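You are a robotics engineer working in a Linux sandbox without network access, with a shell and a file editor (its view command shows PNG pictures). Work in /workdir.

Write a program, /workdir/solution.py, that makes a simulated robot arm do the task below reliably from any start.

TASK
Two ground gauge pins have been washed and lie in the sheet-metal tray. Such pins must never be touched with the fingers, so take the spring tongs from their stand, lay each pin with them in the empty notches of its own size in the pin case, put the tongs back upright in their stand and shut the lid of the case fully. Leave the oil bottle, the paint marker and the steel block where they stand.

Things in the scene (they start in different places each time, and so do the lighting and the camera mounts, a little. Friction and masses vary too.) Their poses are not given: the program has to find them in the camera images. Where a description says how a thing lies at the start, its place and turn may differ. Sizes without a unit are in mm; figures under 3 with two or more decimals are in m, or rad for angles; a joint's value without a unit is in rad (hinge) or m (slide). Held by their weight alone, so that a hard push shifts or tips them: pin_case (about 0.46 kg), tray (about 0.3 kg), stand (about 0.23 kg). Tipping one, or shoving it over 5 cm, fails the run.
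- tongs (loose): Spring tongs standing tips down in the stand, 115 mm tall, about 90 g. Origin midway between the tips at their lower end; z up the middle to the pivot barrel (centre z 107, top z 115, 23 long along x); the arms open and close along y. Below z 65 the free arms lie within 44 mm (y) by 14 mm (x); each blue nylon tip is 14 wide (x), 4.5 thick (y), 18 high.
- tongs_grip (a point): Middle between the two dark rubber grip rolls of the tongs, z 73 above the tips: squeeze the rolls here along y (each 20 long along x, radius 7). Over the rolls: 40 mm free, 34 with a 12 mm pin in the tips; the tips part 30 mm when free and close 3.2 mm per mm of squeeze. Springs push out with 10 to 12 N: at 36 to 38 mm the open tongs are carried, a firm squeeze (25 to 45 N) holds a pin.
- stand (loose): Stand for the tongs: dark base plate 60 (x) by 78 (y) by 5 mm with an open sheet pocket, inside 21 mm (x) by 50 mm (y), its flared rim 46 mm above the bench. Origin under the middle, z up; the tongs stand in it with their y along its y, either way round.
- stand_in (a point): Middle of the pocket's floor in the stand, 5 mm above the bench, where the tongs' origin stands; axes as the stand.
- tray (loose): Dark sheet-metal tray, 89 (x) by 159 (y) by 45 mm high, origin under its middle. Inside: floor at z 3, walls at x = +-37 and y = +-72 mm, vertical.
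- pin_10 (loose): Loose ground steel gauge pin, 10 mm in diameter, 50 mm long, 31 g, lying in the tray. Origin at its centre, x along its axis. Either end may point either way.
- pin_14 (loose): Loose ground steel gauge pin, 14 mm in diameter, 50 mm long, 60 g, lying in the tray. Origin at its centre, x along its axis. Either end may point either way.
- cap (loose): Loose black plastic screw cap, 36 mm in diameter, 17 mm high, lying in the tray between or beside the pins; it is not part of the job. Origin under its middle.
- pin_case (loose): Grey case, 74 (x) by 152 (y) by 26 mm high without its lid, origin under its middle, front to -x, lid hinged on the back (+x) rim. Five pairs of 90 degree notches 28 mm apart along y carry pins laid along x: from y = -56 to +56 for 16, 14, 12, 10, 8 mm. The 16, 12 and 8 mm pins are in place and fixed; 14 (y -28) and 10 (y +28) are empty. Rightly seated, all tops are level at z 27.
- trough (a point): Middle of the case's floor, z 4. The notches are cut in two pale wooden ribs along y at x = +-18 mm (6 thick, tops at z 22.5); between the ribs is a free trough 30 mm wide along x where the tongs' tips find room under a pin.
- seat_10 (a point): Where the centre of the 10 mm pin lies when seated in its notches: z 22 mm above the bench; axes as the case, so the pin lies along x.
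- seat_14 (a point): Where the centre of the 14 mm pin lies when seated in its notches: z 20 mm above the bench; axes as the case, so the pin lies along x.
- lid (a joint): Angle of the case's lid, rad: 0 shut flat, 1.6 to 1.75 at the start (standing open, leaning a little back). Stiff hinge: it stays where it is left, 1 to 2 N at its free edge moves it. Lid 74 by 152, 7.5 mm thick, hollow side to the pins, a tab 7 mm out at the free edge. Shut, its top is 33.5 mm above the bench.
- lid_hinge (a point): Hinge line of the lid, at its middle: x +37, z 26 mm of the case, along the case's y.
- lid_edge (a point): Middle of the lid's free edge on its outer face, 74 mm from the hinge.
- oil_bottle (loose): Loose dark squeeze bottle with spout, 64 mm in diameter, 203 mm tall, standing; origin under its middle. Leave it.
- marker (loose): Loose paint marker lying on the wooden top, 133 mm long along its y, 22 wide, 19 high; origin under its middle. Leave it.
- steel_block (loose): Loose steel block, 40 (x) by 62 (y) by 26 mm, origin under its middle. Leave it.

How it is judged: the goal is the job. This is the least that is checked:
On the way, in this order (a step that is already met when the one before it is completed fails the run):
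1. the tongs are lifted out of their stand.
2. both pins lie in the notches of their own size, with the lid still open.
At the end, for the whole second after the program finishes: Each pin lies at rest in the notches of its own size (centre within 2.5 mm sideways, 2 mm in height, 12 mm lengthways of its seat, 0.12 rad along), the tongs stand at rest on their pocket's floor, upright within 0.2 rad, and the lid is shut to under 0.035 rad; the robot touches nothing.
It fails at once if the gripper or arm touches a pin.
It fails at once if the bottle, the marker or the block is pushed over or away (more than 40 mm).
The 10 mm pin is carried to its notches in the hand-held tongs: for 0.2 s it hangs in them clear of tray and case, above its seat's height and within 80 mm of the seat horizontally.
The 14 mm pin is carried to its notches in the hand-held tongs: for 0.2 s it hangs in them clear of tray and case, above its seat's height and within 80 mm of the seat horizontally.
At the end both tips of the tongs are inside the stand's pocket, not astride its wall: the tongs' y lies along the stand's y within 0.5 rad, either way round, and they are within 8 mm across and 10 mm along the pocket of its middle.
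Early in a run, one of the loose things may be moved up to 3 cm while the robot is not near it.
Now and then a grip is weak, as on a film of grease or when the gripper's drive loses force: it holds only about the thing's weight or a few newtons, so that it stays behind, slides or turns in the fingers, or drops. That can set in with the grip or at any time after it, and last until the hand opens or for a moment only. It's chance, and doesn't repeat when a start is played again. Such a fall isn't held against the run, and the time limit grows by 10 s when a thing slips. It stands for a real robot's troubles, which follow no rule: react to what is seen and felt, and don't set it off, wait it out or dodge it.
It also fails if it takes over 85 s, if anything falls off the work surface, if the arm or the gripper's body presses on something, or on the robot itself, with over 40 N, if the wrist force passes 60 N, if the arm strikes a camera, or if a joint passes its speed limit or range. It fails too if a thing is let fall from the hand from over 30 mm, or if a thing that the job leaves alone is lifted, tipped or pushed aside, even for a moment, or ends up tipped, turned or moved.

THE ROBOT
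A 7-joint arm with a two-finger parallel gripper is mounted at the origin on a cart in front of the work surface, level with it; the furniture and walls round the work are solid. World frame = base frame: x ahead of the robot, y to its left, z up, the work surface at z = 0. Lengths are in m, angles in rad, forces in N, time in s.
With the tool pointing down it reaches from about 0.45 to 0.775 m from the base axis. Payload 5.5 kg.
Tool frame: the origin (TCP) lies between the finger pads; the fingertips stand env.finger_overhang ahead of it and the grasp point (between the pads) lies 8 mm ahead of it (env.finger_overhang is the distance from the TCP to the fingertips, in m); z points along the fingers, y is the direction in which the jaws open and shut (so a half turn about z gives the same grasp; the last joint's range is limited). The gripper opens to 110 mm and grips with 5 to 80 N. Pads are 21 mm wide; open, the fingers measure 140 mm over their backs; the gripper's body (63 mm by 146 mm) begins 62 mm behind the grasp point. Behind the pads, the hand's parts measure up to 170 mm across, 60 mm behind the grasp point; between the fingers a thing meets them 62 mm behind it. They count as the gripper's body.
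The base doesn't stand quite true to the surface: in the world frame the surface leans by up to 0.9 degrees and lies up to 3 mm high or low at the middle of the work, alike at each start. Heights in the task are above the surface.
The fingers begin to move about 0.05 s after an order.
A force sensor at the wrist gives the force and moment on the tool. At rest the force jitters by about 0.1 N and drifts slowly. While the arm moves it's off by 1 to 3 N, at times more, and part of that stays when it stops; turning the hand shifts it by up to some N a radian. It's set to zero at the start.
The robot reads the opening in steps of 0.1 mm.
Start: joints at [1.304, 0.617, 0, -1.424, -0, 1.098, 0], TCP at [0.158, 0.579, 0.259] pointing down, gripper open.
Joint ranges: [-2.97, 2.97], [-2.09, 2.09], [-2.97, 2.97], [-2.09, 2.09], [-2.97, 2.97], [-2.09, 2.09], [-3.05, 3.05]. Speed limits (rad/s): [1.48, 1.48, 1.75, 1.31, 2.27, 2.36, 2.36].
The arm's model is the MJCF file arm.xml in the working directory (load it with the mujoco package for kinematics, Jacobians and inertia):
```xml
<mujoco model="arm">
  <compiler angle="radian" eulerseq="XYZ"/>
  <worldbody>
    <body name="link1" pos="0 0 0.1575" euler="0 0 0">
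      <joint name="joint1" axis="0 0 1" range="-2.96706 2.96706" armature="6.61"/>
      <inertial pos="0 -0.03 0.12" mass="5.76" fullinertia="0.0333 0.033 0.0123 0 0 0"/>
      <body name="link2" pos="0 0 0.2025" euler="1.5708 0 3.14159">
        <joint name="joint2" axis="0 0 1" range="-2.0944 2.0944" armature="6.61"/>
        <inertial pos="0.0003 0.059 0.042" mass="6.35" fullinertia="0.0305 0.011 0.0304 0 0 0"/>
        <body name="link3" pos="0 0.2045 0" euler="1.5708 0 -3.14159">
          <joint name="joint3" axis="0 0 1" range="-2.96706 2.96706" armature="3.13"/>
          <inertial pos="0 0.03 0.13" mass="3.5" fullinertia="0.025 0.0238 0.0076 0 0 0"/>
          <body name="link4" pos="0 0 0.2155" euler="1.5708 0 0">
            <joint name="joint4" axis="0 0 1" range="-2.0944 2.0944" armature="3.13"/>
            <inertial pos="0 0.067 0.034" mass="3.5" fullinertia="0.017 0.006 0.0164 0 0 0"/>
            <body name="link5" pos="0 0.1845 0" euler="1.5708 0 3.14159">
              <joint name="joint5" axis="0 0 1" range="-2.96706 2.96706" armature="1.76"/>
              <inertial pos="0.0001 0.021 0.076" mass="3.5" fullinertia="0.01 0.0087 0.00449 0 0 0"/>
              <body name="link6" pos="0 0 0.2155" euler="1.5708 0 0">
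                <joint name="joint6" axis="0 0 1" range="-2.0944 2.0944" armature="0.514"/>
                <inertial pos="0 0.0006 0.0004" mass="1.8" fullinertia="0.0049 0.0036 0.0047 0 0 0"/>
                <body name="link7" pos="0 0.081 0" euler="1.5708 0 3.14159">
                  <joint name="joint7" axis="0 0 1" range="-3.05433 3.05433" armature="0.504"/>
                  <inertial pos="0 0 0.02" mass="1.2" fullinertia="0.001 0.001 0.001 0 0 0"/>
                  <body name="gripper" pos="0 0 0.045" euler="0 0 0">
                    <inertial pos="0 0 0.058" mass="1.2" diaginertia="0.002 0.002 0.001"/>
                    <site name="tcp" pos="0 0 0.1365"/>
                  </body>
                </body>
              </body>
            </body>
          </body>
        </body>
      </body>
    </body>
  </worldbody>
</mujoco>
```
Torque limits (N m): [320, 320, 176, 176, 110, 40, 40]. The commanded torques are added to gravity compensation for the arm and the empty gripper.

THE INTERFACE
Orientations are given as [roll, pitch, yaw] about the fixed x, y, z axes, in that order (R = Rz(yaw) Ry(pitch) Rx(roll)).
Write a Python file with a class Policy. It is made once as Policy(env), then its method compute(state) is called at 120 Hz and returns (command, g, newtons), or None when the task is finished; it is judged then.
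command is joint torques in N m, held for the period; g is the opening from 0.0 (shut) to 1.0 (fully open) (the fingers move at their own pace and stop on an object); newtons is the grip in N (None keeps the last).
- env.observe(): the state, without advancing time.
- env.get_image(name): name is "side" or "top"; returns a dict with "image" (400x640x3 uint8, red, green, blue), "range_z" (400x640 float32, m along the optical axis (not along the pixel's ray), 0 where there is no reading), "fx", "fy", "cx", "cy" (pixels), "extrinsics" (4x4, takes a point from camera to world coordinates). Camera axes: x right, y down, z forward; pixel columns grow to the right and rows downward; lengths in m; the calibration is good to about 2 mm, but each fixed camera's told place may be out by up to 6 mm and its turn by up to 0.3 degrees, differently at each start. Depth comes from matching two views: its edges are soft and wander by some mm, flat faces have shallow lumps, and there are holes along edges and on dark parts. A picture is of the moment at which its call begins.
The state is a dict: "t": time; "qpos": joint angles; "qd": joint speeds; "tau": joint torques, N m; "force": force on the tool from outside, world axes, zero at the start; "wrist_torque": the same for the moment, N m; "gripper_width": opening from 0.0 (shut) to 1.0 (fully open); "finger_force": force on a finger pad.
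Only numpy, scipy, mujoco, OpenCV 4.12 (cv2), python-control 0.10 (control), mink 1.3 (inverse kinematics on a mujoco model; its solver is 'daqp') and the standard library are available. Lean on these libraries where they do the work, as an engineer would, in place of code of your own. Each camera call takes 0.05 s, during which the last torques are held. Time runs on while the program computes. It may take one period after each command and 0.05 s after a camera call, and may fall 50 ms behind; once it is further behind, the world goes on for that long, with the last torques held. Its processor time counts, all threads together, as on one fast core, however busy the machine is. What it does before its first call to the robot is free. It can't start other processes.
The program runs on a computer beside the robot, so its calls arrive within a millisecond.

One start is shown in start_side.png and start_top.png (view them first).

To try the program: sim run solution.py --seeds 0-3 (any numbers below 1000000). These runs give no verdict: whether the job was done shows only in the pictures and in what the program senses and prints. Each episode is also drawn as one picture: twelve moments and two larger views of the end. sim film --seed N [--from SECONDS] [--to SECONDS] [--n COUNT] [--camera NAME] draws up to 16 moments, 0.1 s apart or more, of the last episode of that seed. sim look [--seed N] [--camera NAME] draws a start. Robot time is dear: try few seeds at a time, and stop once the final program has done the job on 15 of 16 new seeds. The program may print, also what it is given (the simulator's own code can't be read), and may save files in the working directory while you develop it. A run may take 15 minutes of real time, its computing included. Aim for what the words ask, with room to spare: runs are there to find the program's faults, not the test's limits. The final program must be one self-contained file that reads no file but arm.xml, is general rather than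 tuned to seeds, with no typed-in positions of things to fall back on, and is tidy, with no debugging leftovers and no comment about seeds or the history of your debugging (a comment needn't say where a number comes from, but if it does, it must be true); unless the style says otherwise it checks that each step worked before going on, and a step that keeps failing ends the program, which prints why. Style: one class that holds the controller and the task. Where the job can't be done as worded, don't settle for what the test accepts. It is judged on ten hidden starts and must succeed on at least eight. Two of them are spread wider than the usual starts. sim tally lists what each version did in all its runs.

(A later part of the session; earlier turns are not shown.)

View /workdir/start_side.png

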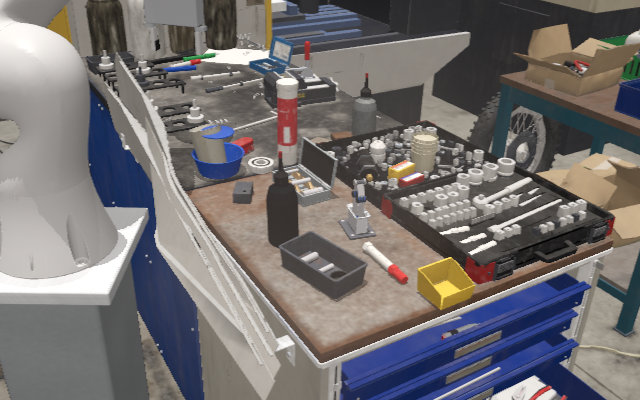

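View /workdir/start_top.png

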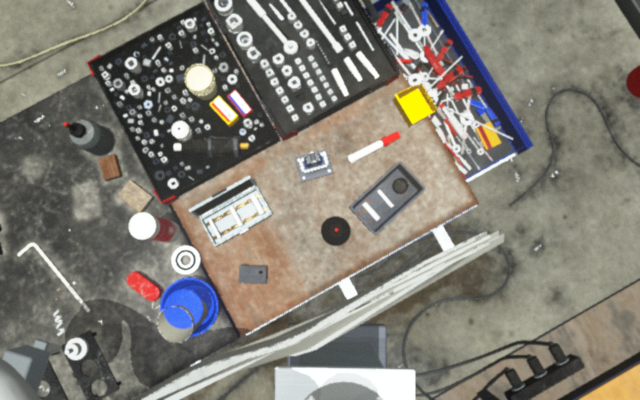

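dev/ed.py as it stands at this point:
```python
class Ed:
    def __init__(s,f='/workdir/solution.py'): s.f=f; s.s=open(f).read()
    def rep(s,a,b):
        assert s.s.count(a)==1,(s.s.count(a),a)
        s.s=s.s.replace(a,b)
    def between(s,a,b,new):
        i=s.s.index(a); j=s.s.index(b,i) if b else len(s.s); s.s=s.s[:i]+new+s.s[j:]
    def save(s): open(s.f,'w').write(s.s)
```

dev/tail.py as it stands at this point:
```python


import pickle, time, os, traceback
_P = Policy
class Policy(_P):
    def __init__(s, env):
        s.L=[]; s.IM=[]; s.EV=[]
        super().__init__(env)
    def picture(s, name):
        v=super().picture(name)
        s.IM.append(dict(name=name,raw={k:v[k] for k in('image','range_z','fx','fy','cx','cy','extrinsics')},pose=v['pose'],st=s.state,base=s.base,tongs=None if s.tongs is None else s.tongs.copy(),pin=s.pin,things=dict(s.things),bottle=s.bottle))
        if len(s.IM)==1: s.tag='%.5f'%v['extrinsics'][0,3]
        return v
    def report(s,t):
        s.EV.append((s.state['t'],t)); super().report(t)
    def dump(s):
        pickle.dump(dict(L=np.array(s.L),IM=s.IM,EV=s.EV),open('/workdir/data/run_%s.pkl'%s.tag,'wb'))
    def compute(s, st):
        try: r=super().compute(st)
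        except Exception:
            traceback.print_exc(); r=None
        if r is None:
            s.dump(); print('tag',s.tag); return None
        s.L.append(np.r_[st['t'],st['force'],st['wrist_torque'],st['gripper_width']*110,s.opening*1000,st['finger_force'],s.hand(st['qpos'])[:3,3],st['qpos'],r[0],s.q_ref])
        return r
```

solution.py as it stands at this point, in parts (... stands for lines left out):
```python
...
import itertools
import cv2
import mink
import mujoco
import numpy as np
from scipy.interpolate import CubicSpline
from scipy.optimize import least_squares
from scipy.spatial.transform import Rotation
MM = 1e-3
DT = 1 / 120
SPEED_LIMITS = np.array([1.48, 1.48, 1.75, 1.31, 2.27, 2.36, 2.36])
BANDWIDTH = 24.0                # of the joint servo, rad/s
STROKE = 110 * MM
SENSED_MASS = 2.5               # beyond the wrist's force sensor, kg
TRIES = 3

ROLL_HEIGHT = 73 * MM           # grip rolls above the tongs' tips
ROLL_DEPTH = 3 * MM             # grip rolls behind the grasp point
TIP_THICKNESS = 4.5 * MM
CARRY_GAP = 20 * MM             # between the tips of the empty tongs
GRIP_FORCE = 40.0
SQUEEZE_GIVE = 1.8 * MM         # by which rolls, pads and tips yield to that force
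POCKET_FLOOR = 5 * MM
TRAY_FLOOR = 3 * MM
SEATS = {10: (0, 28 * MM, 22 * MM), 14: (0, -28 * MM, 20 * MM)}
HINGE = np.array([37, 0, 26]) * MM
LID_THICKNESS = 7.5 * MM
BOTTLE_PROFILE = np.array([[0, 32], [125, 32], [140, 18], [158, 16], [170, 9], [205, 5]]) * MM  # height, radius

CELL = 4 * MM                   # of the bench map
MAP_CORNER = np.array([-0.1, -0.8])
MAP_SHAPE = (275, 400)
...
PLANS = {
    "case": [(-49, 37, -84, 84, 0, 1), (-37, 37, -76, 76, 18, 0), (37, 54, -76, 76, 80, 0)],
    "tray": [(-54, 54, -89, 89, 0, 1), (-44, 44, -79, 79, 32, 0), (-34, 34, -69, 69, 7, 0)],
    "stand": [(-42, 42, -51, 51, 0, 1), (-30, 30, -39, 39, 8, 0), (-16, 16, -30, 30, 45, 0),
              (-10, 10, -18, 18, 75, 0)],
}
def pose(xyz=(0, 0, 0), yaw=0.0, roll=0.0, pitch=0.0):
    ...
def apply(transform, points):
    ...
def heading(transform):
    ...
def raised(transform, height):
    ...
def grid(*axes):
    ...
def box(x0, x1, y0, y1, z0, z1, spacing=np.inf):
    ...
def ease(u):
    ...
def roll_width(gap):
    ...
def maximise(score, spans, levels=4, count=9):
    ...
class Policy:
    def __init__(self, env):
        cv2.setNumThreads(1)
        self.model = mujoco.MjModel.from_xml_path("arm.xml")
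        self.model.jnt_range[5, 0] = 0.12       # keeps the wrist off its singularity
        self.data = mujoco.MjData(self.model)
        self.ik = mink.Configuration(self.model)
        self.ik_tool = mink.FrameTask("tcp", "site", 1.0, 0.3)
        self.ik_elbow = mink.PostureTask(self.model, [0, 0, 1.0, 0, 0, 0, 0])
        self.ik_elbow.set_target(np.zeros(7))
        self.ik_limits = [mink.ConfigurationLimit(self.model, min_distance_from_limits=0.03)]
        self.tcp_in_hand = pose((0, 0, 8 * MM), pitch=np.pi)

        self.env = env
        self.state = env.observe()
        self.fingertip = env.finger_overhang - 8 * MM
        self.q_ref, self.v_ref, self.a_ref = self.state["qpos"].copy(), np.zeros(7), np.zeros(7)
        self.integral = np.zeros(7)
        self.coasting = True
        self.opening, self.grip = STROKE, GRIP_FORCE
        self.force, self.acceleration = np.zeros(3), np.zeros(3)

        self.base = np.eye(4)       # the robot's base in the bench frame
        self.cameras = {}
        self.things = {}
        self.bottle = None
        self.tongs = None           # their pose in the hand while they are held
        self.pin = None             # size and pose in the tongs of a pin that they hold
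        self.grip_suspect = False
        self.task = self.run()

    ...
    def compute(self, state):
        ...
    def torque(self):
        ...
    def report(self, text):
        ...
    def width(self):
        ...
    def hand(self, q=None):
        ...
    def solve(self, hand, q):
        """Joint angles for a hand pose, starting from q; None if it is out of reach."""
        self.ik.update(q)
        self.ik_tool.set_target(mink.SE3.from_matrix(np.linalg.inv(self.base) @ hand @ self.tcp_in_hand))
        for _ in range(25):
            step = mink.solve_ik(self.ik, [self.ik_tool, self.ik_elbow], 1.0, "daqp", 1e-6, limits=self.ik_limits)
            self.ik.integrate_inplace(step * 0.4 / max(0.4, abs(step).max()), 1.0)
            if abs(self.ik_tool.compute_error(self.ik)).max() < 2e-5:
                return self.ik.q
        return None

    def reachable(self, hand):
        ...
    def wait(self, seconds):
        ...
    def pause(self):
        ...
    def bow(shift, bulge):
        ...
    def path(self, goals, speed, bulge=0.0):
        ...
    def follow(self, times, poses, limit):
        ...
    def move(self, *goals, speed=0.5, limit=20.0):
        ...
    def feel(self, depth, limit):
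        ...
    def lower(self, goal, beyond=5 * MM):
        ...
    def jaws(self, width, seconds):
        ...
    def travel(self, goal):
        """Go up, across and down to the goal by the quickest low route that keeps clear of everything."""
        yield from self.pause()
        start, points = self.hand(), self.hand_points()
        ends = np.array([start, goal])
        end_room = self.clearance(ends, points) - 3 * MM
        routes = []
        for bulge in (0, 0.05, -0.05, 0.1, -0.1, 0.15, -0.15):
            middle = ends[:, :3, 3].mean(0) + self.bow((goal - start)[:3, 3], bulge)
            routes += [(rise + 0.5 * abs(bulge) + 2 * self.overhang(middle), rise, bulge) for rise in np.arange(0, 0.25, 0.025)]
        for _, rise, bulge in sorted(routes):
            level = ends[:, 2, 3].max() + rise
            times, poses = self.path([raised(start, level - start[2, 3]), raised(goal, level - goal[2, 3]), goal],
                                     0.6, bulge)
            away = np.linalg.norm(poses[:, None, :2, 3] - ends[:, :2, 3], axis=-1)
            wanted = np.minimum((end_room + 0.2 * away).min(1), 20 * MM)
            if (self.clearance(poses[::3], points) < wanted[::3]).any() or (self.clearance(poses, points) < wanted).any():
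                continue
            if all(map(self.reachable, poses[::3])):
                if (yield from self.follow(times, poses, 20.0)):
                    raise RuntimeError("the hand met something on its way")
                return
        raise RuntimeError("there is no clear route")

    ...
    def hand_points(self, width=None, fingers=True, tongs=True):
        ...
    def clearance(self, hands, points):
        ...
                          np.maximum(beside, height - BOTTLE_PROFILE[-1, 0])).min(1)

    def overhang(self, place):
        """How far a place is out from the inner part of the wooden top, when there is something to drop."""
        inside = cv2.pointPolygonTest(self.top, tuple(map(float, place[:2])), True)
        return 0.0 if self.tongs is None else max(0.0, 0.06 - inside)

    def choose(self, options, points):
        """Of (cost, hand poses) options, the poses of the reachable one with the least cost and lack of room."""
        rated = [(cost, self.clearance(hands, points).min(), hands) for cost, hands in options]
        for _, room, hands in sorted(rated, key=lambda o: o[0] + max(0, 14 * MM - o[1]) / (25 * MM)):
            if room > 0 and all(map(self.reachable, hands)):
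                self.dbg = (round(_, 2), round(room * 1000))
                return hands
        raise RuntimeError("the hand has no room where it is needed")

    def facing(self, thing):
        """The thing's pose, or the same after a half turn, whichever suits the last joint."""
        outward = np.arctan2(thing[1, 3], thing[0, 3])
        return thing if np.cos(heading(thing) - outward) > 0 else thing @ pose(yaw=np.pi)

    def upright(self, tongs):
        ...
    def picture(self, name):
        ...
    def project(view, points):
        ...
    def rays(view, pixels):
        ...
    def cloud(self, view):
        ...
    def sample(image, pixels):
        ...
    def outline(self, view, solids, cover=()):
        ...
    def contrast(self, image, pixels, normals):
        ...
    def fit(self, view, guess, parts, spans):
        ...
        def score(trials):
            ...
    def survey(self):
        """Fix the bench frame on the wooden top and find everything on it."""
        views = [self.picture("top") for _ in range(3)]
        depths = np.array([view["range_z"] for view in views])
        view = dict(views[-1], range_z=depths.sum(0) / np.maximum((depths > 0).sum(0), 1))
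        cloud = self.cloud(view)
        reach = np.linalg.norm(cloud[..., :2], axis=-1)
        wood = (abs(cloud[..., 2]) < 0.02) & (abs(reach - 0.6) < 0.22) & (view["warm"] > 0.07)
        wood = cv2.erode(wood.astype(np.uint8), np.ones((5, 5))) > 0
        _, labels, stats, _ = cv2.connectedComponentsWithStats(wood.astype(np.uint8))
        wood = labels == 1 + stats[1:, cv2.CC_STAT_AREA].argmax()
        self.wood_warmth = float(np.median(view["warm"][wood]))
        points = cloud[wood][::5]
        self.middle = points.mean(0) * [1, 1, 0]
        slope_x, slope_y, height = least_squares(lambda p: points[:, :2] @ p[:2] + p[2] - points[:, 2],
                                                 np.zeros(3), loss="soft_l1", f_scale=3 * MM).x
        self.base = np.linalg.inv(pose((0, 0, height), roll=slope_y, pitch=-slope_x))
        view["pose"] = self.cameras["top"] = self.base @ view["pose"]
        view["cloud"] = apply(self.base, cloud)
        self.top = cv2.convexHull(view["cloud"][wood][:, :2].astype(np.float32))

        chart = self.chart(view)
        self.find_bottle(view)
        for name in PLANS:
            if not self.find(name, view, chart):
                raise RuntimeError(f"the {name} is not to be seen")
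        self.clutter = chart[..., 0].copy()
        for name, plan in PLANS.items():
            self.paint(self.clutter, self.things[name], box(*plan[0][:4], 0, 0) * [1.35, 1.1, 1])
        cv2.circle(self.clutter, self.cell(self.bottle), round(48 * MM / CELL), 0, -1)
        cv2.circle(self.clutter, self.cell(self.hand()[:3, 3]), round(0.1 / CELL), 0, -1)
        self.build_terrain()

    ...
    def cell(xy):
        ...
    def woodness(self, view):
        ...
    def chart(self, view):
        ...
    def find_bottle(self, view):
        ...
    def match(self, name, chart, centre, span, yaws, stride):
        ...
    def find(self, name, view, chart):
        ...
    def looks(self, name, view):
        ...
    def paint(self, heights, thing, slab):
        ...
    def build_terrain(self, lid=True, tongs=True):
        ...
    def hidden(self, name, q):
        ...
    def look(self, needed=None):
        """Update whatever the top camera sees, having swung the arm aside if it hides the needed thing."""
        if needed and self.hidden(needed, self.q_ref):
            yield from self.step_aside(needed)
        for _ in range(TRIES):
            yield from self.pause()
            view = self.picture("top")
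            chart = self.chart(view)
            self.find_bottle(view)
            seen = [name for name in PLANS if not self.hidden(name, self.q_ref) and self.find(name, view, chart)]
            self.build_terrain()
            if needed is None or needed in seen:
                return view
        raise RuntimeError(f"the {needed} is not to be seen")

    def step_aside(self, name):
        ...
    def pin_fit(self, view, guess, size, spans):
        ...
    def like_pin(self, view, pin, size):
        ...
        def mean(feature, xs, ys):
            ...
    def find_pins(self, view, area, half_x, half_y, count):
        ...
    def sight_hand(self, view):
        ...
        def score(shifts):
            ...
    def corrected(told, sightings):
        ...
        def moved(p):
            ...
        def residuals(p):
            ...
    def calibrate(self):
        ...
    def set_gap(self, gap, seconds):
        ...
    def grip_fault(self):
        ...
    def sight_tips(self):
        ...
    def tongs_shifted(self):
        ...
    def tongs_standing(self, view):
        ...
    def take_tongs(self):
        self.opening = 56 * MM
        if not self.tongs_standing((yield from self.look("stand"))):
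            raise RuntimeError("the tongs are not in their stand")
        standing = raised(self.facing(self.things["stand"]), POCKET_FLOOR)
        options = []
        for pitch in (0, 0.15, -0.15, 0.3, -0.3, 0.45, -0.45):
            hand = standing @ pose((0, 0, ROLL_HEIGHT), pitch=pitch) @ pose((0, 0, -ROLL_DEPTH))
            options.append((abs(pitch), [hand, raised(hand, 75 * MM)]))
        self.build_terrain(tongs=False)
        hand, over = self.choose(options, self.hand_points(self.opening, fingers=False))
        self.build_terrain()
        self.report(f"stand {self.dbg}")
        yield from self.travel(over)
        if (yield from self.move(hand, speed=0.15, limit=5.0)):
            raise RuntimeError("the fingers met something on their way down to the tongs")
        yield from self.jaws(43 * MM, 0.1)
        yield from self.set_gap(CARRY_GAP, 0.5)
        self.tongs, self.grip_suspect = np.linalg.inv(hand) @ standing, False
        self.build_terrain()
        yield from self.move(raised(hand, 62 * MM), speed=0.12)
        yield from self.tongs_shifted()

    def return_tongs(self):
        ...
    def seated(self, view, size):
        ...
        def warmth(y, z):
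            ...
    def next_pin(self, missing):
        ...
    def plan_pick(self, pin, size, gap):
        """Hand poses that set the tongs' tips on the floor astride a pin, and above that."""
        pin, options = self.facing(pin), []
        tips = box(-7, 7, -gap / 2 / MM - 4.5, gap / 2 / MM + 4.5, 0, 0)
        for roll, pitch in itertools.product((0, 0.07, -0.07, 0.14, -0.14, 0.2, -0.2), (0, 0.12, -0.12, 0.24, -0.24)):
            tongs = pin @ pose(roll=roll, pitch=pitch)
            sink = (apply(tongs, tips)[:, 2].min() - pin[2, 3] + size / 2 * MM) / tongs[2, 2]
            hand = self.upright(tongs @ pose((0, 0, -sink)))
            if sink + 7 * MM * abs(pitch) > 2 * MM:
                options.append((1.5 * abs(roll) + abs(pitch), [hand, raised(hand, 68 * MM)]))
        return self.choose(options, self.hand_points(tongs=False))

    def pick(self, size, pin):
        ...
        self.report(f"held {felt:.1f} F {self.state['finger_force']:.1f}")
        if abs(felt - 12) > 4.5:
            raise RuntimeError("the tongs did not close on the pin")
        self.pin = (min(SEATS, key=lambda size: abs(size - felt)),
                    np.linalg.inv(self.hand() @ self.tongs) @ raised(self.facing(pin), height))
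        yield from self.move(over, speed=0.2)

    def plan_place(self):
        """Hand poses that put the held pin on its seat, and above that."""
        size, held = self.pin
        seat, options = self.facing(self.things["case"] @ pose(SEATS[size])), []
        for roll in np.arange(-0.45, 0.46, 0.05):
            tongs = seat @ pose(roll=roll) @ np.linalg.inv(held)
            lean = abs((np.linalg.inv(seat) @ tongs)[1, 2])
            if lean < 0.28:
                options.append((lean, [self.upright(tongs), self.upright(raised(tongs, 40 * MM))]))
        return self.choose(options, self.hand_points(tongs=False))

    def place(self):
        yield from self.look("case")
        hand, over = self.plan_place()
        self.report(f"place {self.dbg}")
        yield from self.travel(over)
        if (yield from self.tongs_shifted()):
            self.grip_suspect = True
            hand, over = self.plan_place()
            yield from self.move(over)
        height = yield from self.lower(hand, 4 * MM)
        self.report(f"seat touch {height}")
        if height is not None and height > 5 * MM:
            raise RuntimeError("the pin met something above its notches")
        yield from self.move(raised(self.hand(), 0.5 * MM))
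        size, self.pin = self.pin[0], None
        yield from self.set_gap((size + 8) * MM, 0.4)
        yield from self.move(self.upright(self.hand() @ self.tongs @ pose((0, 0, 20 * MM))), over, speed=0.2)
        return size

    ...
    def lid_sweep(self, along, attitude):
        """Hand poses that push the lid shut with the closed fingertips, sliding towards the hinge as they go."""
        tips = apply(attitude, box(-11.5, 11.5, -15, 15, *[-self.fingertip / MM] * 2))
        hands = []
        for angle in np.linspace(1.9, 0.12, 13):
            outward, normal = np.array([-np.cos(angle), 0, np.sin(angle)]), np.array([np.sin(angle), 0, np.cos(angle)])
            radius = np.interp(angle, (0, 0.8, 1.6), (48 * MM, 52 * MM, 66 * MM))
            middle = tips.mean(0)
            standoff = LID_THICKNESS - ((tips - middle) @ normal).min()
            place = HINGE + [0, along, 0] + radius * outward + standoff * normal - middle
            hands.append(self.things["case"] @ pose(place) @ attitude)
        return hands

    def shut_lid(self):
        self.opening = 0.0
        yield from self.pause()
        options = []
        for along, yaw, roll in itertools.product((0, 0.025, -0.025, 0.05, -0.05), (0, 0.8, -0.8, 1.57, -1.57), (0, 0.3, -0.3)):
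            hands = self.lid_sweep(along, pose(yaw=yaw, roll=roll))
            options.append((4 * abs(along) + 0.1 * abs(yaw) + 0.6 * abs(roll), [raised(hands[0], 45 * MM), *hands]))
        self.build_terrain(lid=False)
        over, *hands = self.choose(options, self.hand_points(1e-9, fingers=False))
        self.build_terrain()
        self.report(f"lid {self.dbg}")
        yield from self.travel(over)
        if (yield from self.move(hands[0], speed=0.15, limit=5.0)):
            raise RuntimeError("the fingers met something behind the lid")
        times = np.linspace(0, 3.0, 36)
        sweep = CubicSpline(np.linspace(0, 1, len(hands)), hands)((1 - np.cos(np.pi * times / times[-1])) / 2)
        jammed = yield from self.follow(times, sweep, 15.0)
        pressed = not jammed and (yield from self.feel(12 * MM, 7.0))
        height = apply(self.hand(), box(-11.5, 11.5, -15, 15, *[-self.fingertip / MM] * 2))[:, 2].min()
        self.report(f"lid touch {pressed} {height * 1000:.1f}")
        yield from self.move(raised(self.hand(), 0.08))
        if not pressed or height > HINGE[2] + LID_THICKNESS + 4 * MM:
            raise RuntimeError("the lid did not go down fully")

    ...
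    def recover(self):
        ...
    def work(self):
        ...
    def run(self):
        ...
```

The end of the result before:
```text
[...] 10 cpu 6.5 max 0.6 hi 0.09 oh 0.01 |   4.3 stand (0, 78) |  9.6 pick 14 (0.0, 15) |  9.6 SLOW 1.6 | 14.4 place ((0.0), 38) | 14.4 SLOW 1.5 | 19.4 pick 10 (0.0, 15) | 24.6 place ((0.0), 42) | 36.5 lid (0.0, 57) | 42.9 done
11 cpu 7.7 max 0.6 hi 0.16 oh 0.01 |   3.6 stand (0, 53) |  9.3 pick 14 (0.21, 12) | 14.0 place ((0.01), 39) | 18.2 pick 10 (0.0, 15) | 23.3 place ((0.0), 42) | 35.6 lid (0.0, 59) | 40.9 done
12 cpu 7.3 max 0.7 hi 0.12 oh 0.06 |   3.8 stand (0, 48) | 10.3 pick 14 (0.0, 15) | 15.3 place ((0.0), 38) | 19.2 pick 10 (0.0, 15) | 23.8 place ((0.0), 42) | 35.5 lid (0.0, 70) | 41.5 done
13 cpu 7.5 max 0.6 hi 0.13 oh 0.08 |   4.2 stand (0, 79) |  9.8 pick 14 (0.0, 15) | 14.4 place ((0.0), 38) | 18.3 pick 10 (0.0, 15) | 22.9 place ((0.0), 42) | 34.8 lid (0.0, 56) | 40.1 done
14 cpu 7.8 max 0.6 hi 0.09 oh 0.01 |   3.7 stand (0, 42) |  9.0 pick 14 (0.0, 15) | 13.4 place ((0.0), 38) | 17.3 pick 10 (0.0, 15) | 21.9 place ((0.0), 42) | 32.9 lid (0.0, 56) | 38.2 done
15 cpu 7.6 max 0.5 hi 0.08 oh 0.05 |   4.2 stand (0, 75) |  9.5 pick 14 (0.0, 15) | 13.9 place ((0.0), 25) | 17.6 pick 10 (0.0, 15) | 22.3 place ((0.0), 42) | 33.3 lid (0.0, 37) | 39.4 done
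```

```bash
cd /workdir; wc -l solution.py; grep -n "def " solution.py | awk '{print $1,$3}' | cut -d'(' -f1 | tr '\n' ' '
```

```text
1012 solution.py
50:def 0, 58:def points): 62:def  66:def height): 70:def  74:def x1, 81:def  86:def  91:def spans, 102: __init__ 134: compute 146: torque 165: report 168: width 171: hand 179: solve 190: reachable 196: wait 200: pause 210: bow 213: path 234: follow 263: move 266: feel 272: lower 279: jaws 285: travel 311: hand_points 322: clearance 332: overhang 337: choose 346: facing 351: upright 357: picture 370: project 375: rays 380: cloud 387: sample 391: outline 409: contrast 413: fit 417: score 432: survey 466: cell 470: woodness 474: chart 486: find_bottle 505: match 528: find 542: looks 553: paint 558: build_terrain 569: hidden 581: look 596: step_aside 611: pin_fit 615: like_pin 617: mean 626: find_pins 655: sight_hand 665: score 683: corrected 685: moved 688: residuals 695: calibrate 719: set_gap 723: grip_fault 735: sight_tips 759: tongs_shifted 783: tongs_standing 788: take_tongs 811: return_tongs 831: seated 833: warmth 843: next_pin 853: plan_pick 865: pick 893: plan_place 904: place 925: lid_sweep 938: shut_lid 964: recover 979: work 998: run
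```

```bash
cd /workdir/dev; cat > e3.py <<'E'
from ed import *
e=Ed()
e.rep('min_distance_from_limits=0.03','min_distance_from_limits=0.018')
e.between('    def choose(self','    def facing','''    def choose(self, options, points, usable=lambda hand: True):
        """Of (cost, hand poses) options, the poses of the feasible one with the least cost and lack of room."""
        rated = [(cost, self.clearance(hands, points).min(), hands) for cost, hands in options]
        for _, room, hands in sorted(rated, key=lambda o: o[0] + max(0, 14 * MM - o[1]) / (25 * MM)):
            if room > 0 and all(map(self.reachable, hands)) and usable(hands[0]):
                self.dbg = (round(float(_), 2), round(room * 1000))
                return hands
        raise RuntimeError("the hand has no room where it is needed")

''')
e.rep('for _ in range(25):','for _ in range(12):')
e.rep('''        hand, over = self.choose(options, self.hand_points(self.opening, fingers=False))
''','''        slanted = standing @ pose(pitch=-0.12) @ pose((0, 0, 6 * MM))
        hand, over = self.choose(options, self.hand_points(self.opening, fingers=False), lambda hand: all(
            self.can_seat(size, np.linalg.inv(hand) @ slanted, 0.0) or self.can_seat(size, np.linalg.inv(hand) @ slanted @ pose(pitch=-0.12), 0.0)
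            for size in self.missing))
''')
e.rep('''        return self.choose(options, self.hand_points(tongs=False))

    def pick''','''        return self.choose(options, self.hand_points(tongs=False), lambda hand: self.can_seat(size, np.linalg.inv(hand) @ pin))

    def pick''')
e.between('    def plan_place','    def place(','''    def seat_options(self, size, held):
        """Ways to seat a pin held at the given pose in the hand, leaning about its axis: at the seat and above."""
        seat, options = self.facing(self.things["case"] @ pose(SEATS[size])), []
        for roll in np.arange(-0.48, 0.5, 0.06):
            hand = seat @ pose(roll=roll) @ np.linalg.inv(held)
            lean = abs((np.linalg.inv(seat) @ hand)[1, 2])
            if lean < 0.28:
                options.append((lean, [hand, raised(hand, 40 * MM)]))
        return options

    def can_seat(self, size, held):
        points = self.hand_points(roll_width(CARRY_GAP), tongs=False)
        return any(self.clearance(hands, points).min() > 6 * MM and self.reachable(hands[0])
                   for _, hands in sorted(self.seat_options(size, held), key=lambda option: option[0]))

    def plan_place(self):
        size, held = self.pin
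        return self.choose(self.seat_options(size, self.tongs @ held), self.hand_points(tongs=False))

''')
e.between('        slanted = standing','        self.build_terrain()\n        self.report(f"stand','''        pins = [standing @ pose((0, 0, 6 * MM), pitch=pitch) for pitch in PICK_PITCHES]
        hand, over = self.choose(options, self.hand_points(self.opening, fingers=False), lambda hand: all(
            any(self.can_seat(size, np.linalg.inv(hand) @ pin) for pin in pins) for size in self.missing))
''')
e.rep('(0, 0.12, -0.12, 0.24, -0.24)):','PICK_PITCHES):')
e.rep('POCKET_FLOOR = ','PICK_PITCHES = (0, 0.12, -0.12, 0.24, -0.24)    # leans of the tongs along a pin\nPOCKET_FLOOR = ')
e.between('        for along, yaw, roll in','        self.build_terrain(lid=False)','''        attitudes = [(0.1 * abs(yaw) + 0.6 * (abs(roll) + pitch), pose(roll=roll, pitch=pitch) @ pose(yaw=yaw))
                     for yaw, (roll, pitch) in itertools.product((0, 0.8, -0.8, 1.57, -1.57), ((0, 0), (0, 0.25), (0.3, 0), (-0.3, 0)))]
        for along, (cost, attitude) in itertools.product((0, 0.025, -0.025, 0.05, -0.05), attitudes):
            hands = self.lid_sweep(along, attitude)
            options.append((cost + 4 * abs(along), [raised(hands[0], 45 * MM), *hands]))
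''')
e.rep('''hands.append(self.things["case"] @ pose(place) @ attitude)''','''hands.append(attitude.copy())
            hands[-1][:3, 3] = place''')
e.rep('''        return hands

    def shut_lid''','''        return self.things["case"] @ np.array(hands)

    def shut_lid''')
e.rep('rise + 0.5 * abs(bulge)','rise + 0.3 * abs(bulge)')
e.save()
E
python e3.py; sed -i 's/        if r is None:/        if r is None or st["t"]>84:/; ' tail.py; sed -i "s/s.dump(); print('tag',s.tag); return None/s.dump(); print('tag',s.tag); return None/" tail.py; cd ..; OMP_NUM_THREADS=1 python dev/dry.py | cut -c1-260
```

```text
0 cpu 6.8 max 0.7 hi 0.09 oh 0.01 |   3.6 stand (0.0, 79) |  8.9 pick 14 (0.0, 15) | 13.2 place (0.0, 38) | 17.0 pick 10 (0.0, 15) | 21.6 place (0.0, 42) | 32.9 lid (0.0, 67) | 38.4 done
1 cpu 7.7 max 0.6 hi 0.15 oh 0.00 |   3.6 stand (0.0, 57) |  9.0 pick 14 (0.0, 15) | 13.8 place (0.0, 38) | 18.2 pick 10 (0.0, 15) | 23.5 place (0.0, 42) | 36.3 lid (0.0, 54) | 41.8 done
2 cpu 8.2 max 0.8 hi 0.15 oh 0.03 |   3.7 stand (0.0, 79) |  9.4 pick 14 (0.0, 15) | 13.9 place (0.0, 38) | 18.1 pick 10 (0.0, 15) | 23.2 place (0.0, 42) | 34.3 lid (0.0, 32) | 40.2 done
3 cpu 9.9 max 0.8 hi 0.15 oh 0.02 |   3.7 stand (0.15, 15) |  8.9 pick 14 (0.12, 15) | 13.5 place (0.0, 39) | 17.6 pick 10 (0.12, 15) | 17.6 unreachable [0.41969532 0.02149987 0.14131437]; trying again | 19.0 pick 10 (0.12, 15) | 24.1 place (0.0, 43) | 34.6 li
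4 cpu 9.0 max 0.6 hi 0.16 oh 0.04 |   3.5 stand (0.0, 29) |  9.1 pick 14 (0.0, 15) | 13.6 place (0.0, 38) | 17.2 pick 10 (0.0, 15) | 21.7 place (0.0, 42) | 33.2 lid (0.0, 56) | 38.7 done
5 cpu 7.6 max 0.6 hi 0.15 oh 0.02 |   4.1 stand (0.0, 79) |  9.7 pick 14 (0.0, 15) | 14.2 place (0.0, 24) | 18.5 pick 10 (0.0, 15) | 23.7 place (0.0, 42) | 35.7 lid (0.0, 24) | 41.6 done
6 cpu 10.1 max 0.8 hi 0.15 oh 0.03 |   3.7 stand (0.0, 21) | 10.2 pick 14 (0.0, 15) | 15.9 place (0.0, 38) | 20.0 pick 10 (0.0, 15) | 24.8 place (0.0, 42) | 36.4 lid (0.26, 15) | 42.9 done
7 cpu 8.4 max 0.6 hi 0.16 oh 0.00 |   3.9 stand (0.0, 50) | 10.0 pick 14 (0.0, 15) | 14.6 place (0.0, 38) | 18.4 pick 10 (0.0, 15) | 23.0 place (0.0, 42) | 34.8 lid (0.0, 76) | 41.1 done
8 cpu 9.2 max 0.7 hi 0.15 oh 0.03 |   3.8 stand (0.0, 79) |  9.1 pick 14 (0.0, 15) | 13.8 place (0.18, 19) | 18.4 pick 10 (0.0, 15) | 23.6 place (0.0, 42) | 35.1 lid (0.1, 32) | 40.2 unreachable [0.38854613 0.15272455 0.07636044]; trying again | 40.3 unreachab
    return (yield from self.follow(*self.path(goals, speed), limit))
            ^^^^^^^^^^^^^^^^^^^^^^^^^^^^^^^^^^^^^^^^^^^^^^^^^^^^^^^
  File "/workdir/dev/dry.py", line 26, in follow
    if J[-1] is None: raise RuntimeError(f'unreachable {h[:3,3]}')
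                      ^^^^^^^^^^^^^^^^^^^^^^^^^^^^^^^^^^^^^^^^^^^^
RuntimeError: unreachable [0.38854613 0.15272455 0.07337016]

9 cpu 8.1 max 0.7 hi 0.15 oh 0.06 |   3.9 stand (0.0, 57) |  9.0 pick 14 (0.0, 15) | 13.4 place (0.0, 38) | 18.1 pick 10 (0.0, 15) | 23.4 place (0.0, 42) | 35.1 lid (0.0, 59) | 40.4 done
10 cpu 9.0 max 0.8 hi 0.09 oh 0.01 |   4.3 stand (0.0, 78) |  9.6 pick 14 (0.0, 15) |  9.6 SLOW 1.6 | 14.4 place (0.0, 38) | 14.4 SLOW 1.5 | 19.4 pick 10 (0.0, 15) | 24.6 place (0.0, 42) | 36.5 lid (0.0, 57) | 42.9 done
11 cpu 8.6 max 0.6 hi 0.16 oh 0.01 |   3.6 stand (0.0, 53) |  9.3 pick 14 (0.21, 12) | 14.0 place (0.02, 39) | 18.2 pick 10 (0.0, 15) | 23.3 place (0.0, 42) | 35.6 lid (0.0, 59) | 40.9 done
12 cpu 8.6 max 0.6 hi 0.12 oh 0.06 |   3.8 stand (0.0, 48) | 10.3 pick 14 (0.0, 15) | 15.3 place (0.0, 38) | 19.2 pick 10 (0.0, 15) | 23.8 place (0.0, 42) | 35.5 lid (0.0, 70) | 41.5 done
13 cpu 8.2 max 0.7 hi 0.13 oh 0.08 |   4.2 stand (0.0, 79) |  9.8 pick 14 (0.0, 15) | 14.4 place (0.0, 38) | 18.3 pick 10 (0.0, 15) | 22.9 place (0.0, 42) | 34.8 lid (0.0, 56) | 40.1 done
14 cpu 8.1 max 0.6 hi 0.09 oh 0.01 |   3.7 stand (0.0, 42) |  9.0 pick 14 (0.0, 15) | 13.4 place (0.0, 38) | 17.3 pick 10 (0.0, 15) | 21.9 place (0.0, 42) | 32.9 lid (0.0, 56) | 38.2 done
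15 cpu 8.3 max 0.6 hi 0.08 oh 0.05 |   4.2 stand (0.0, 75) |  9.5 pick 14 (0.0, 15) | 13.9 place (0.0, 25) | 17.6 pick 10 (0.0, 15) | 22.3 place (0.0, 42) | 33.7 lid (0.0, 37) | 39.8 done
```

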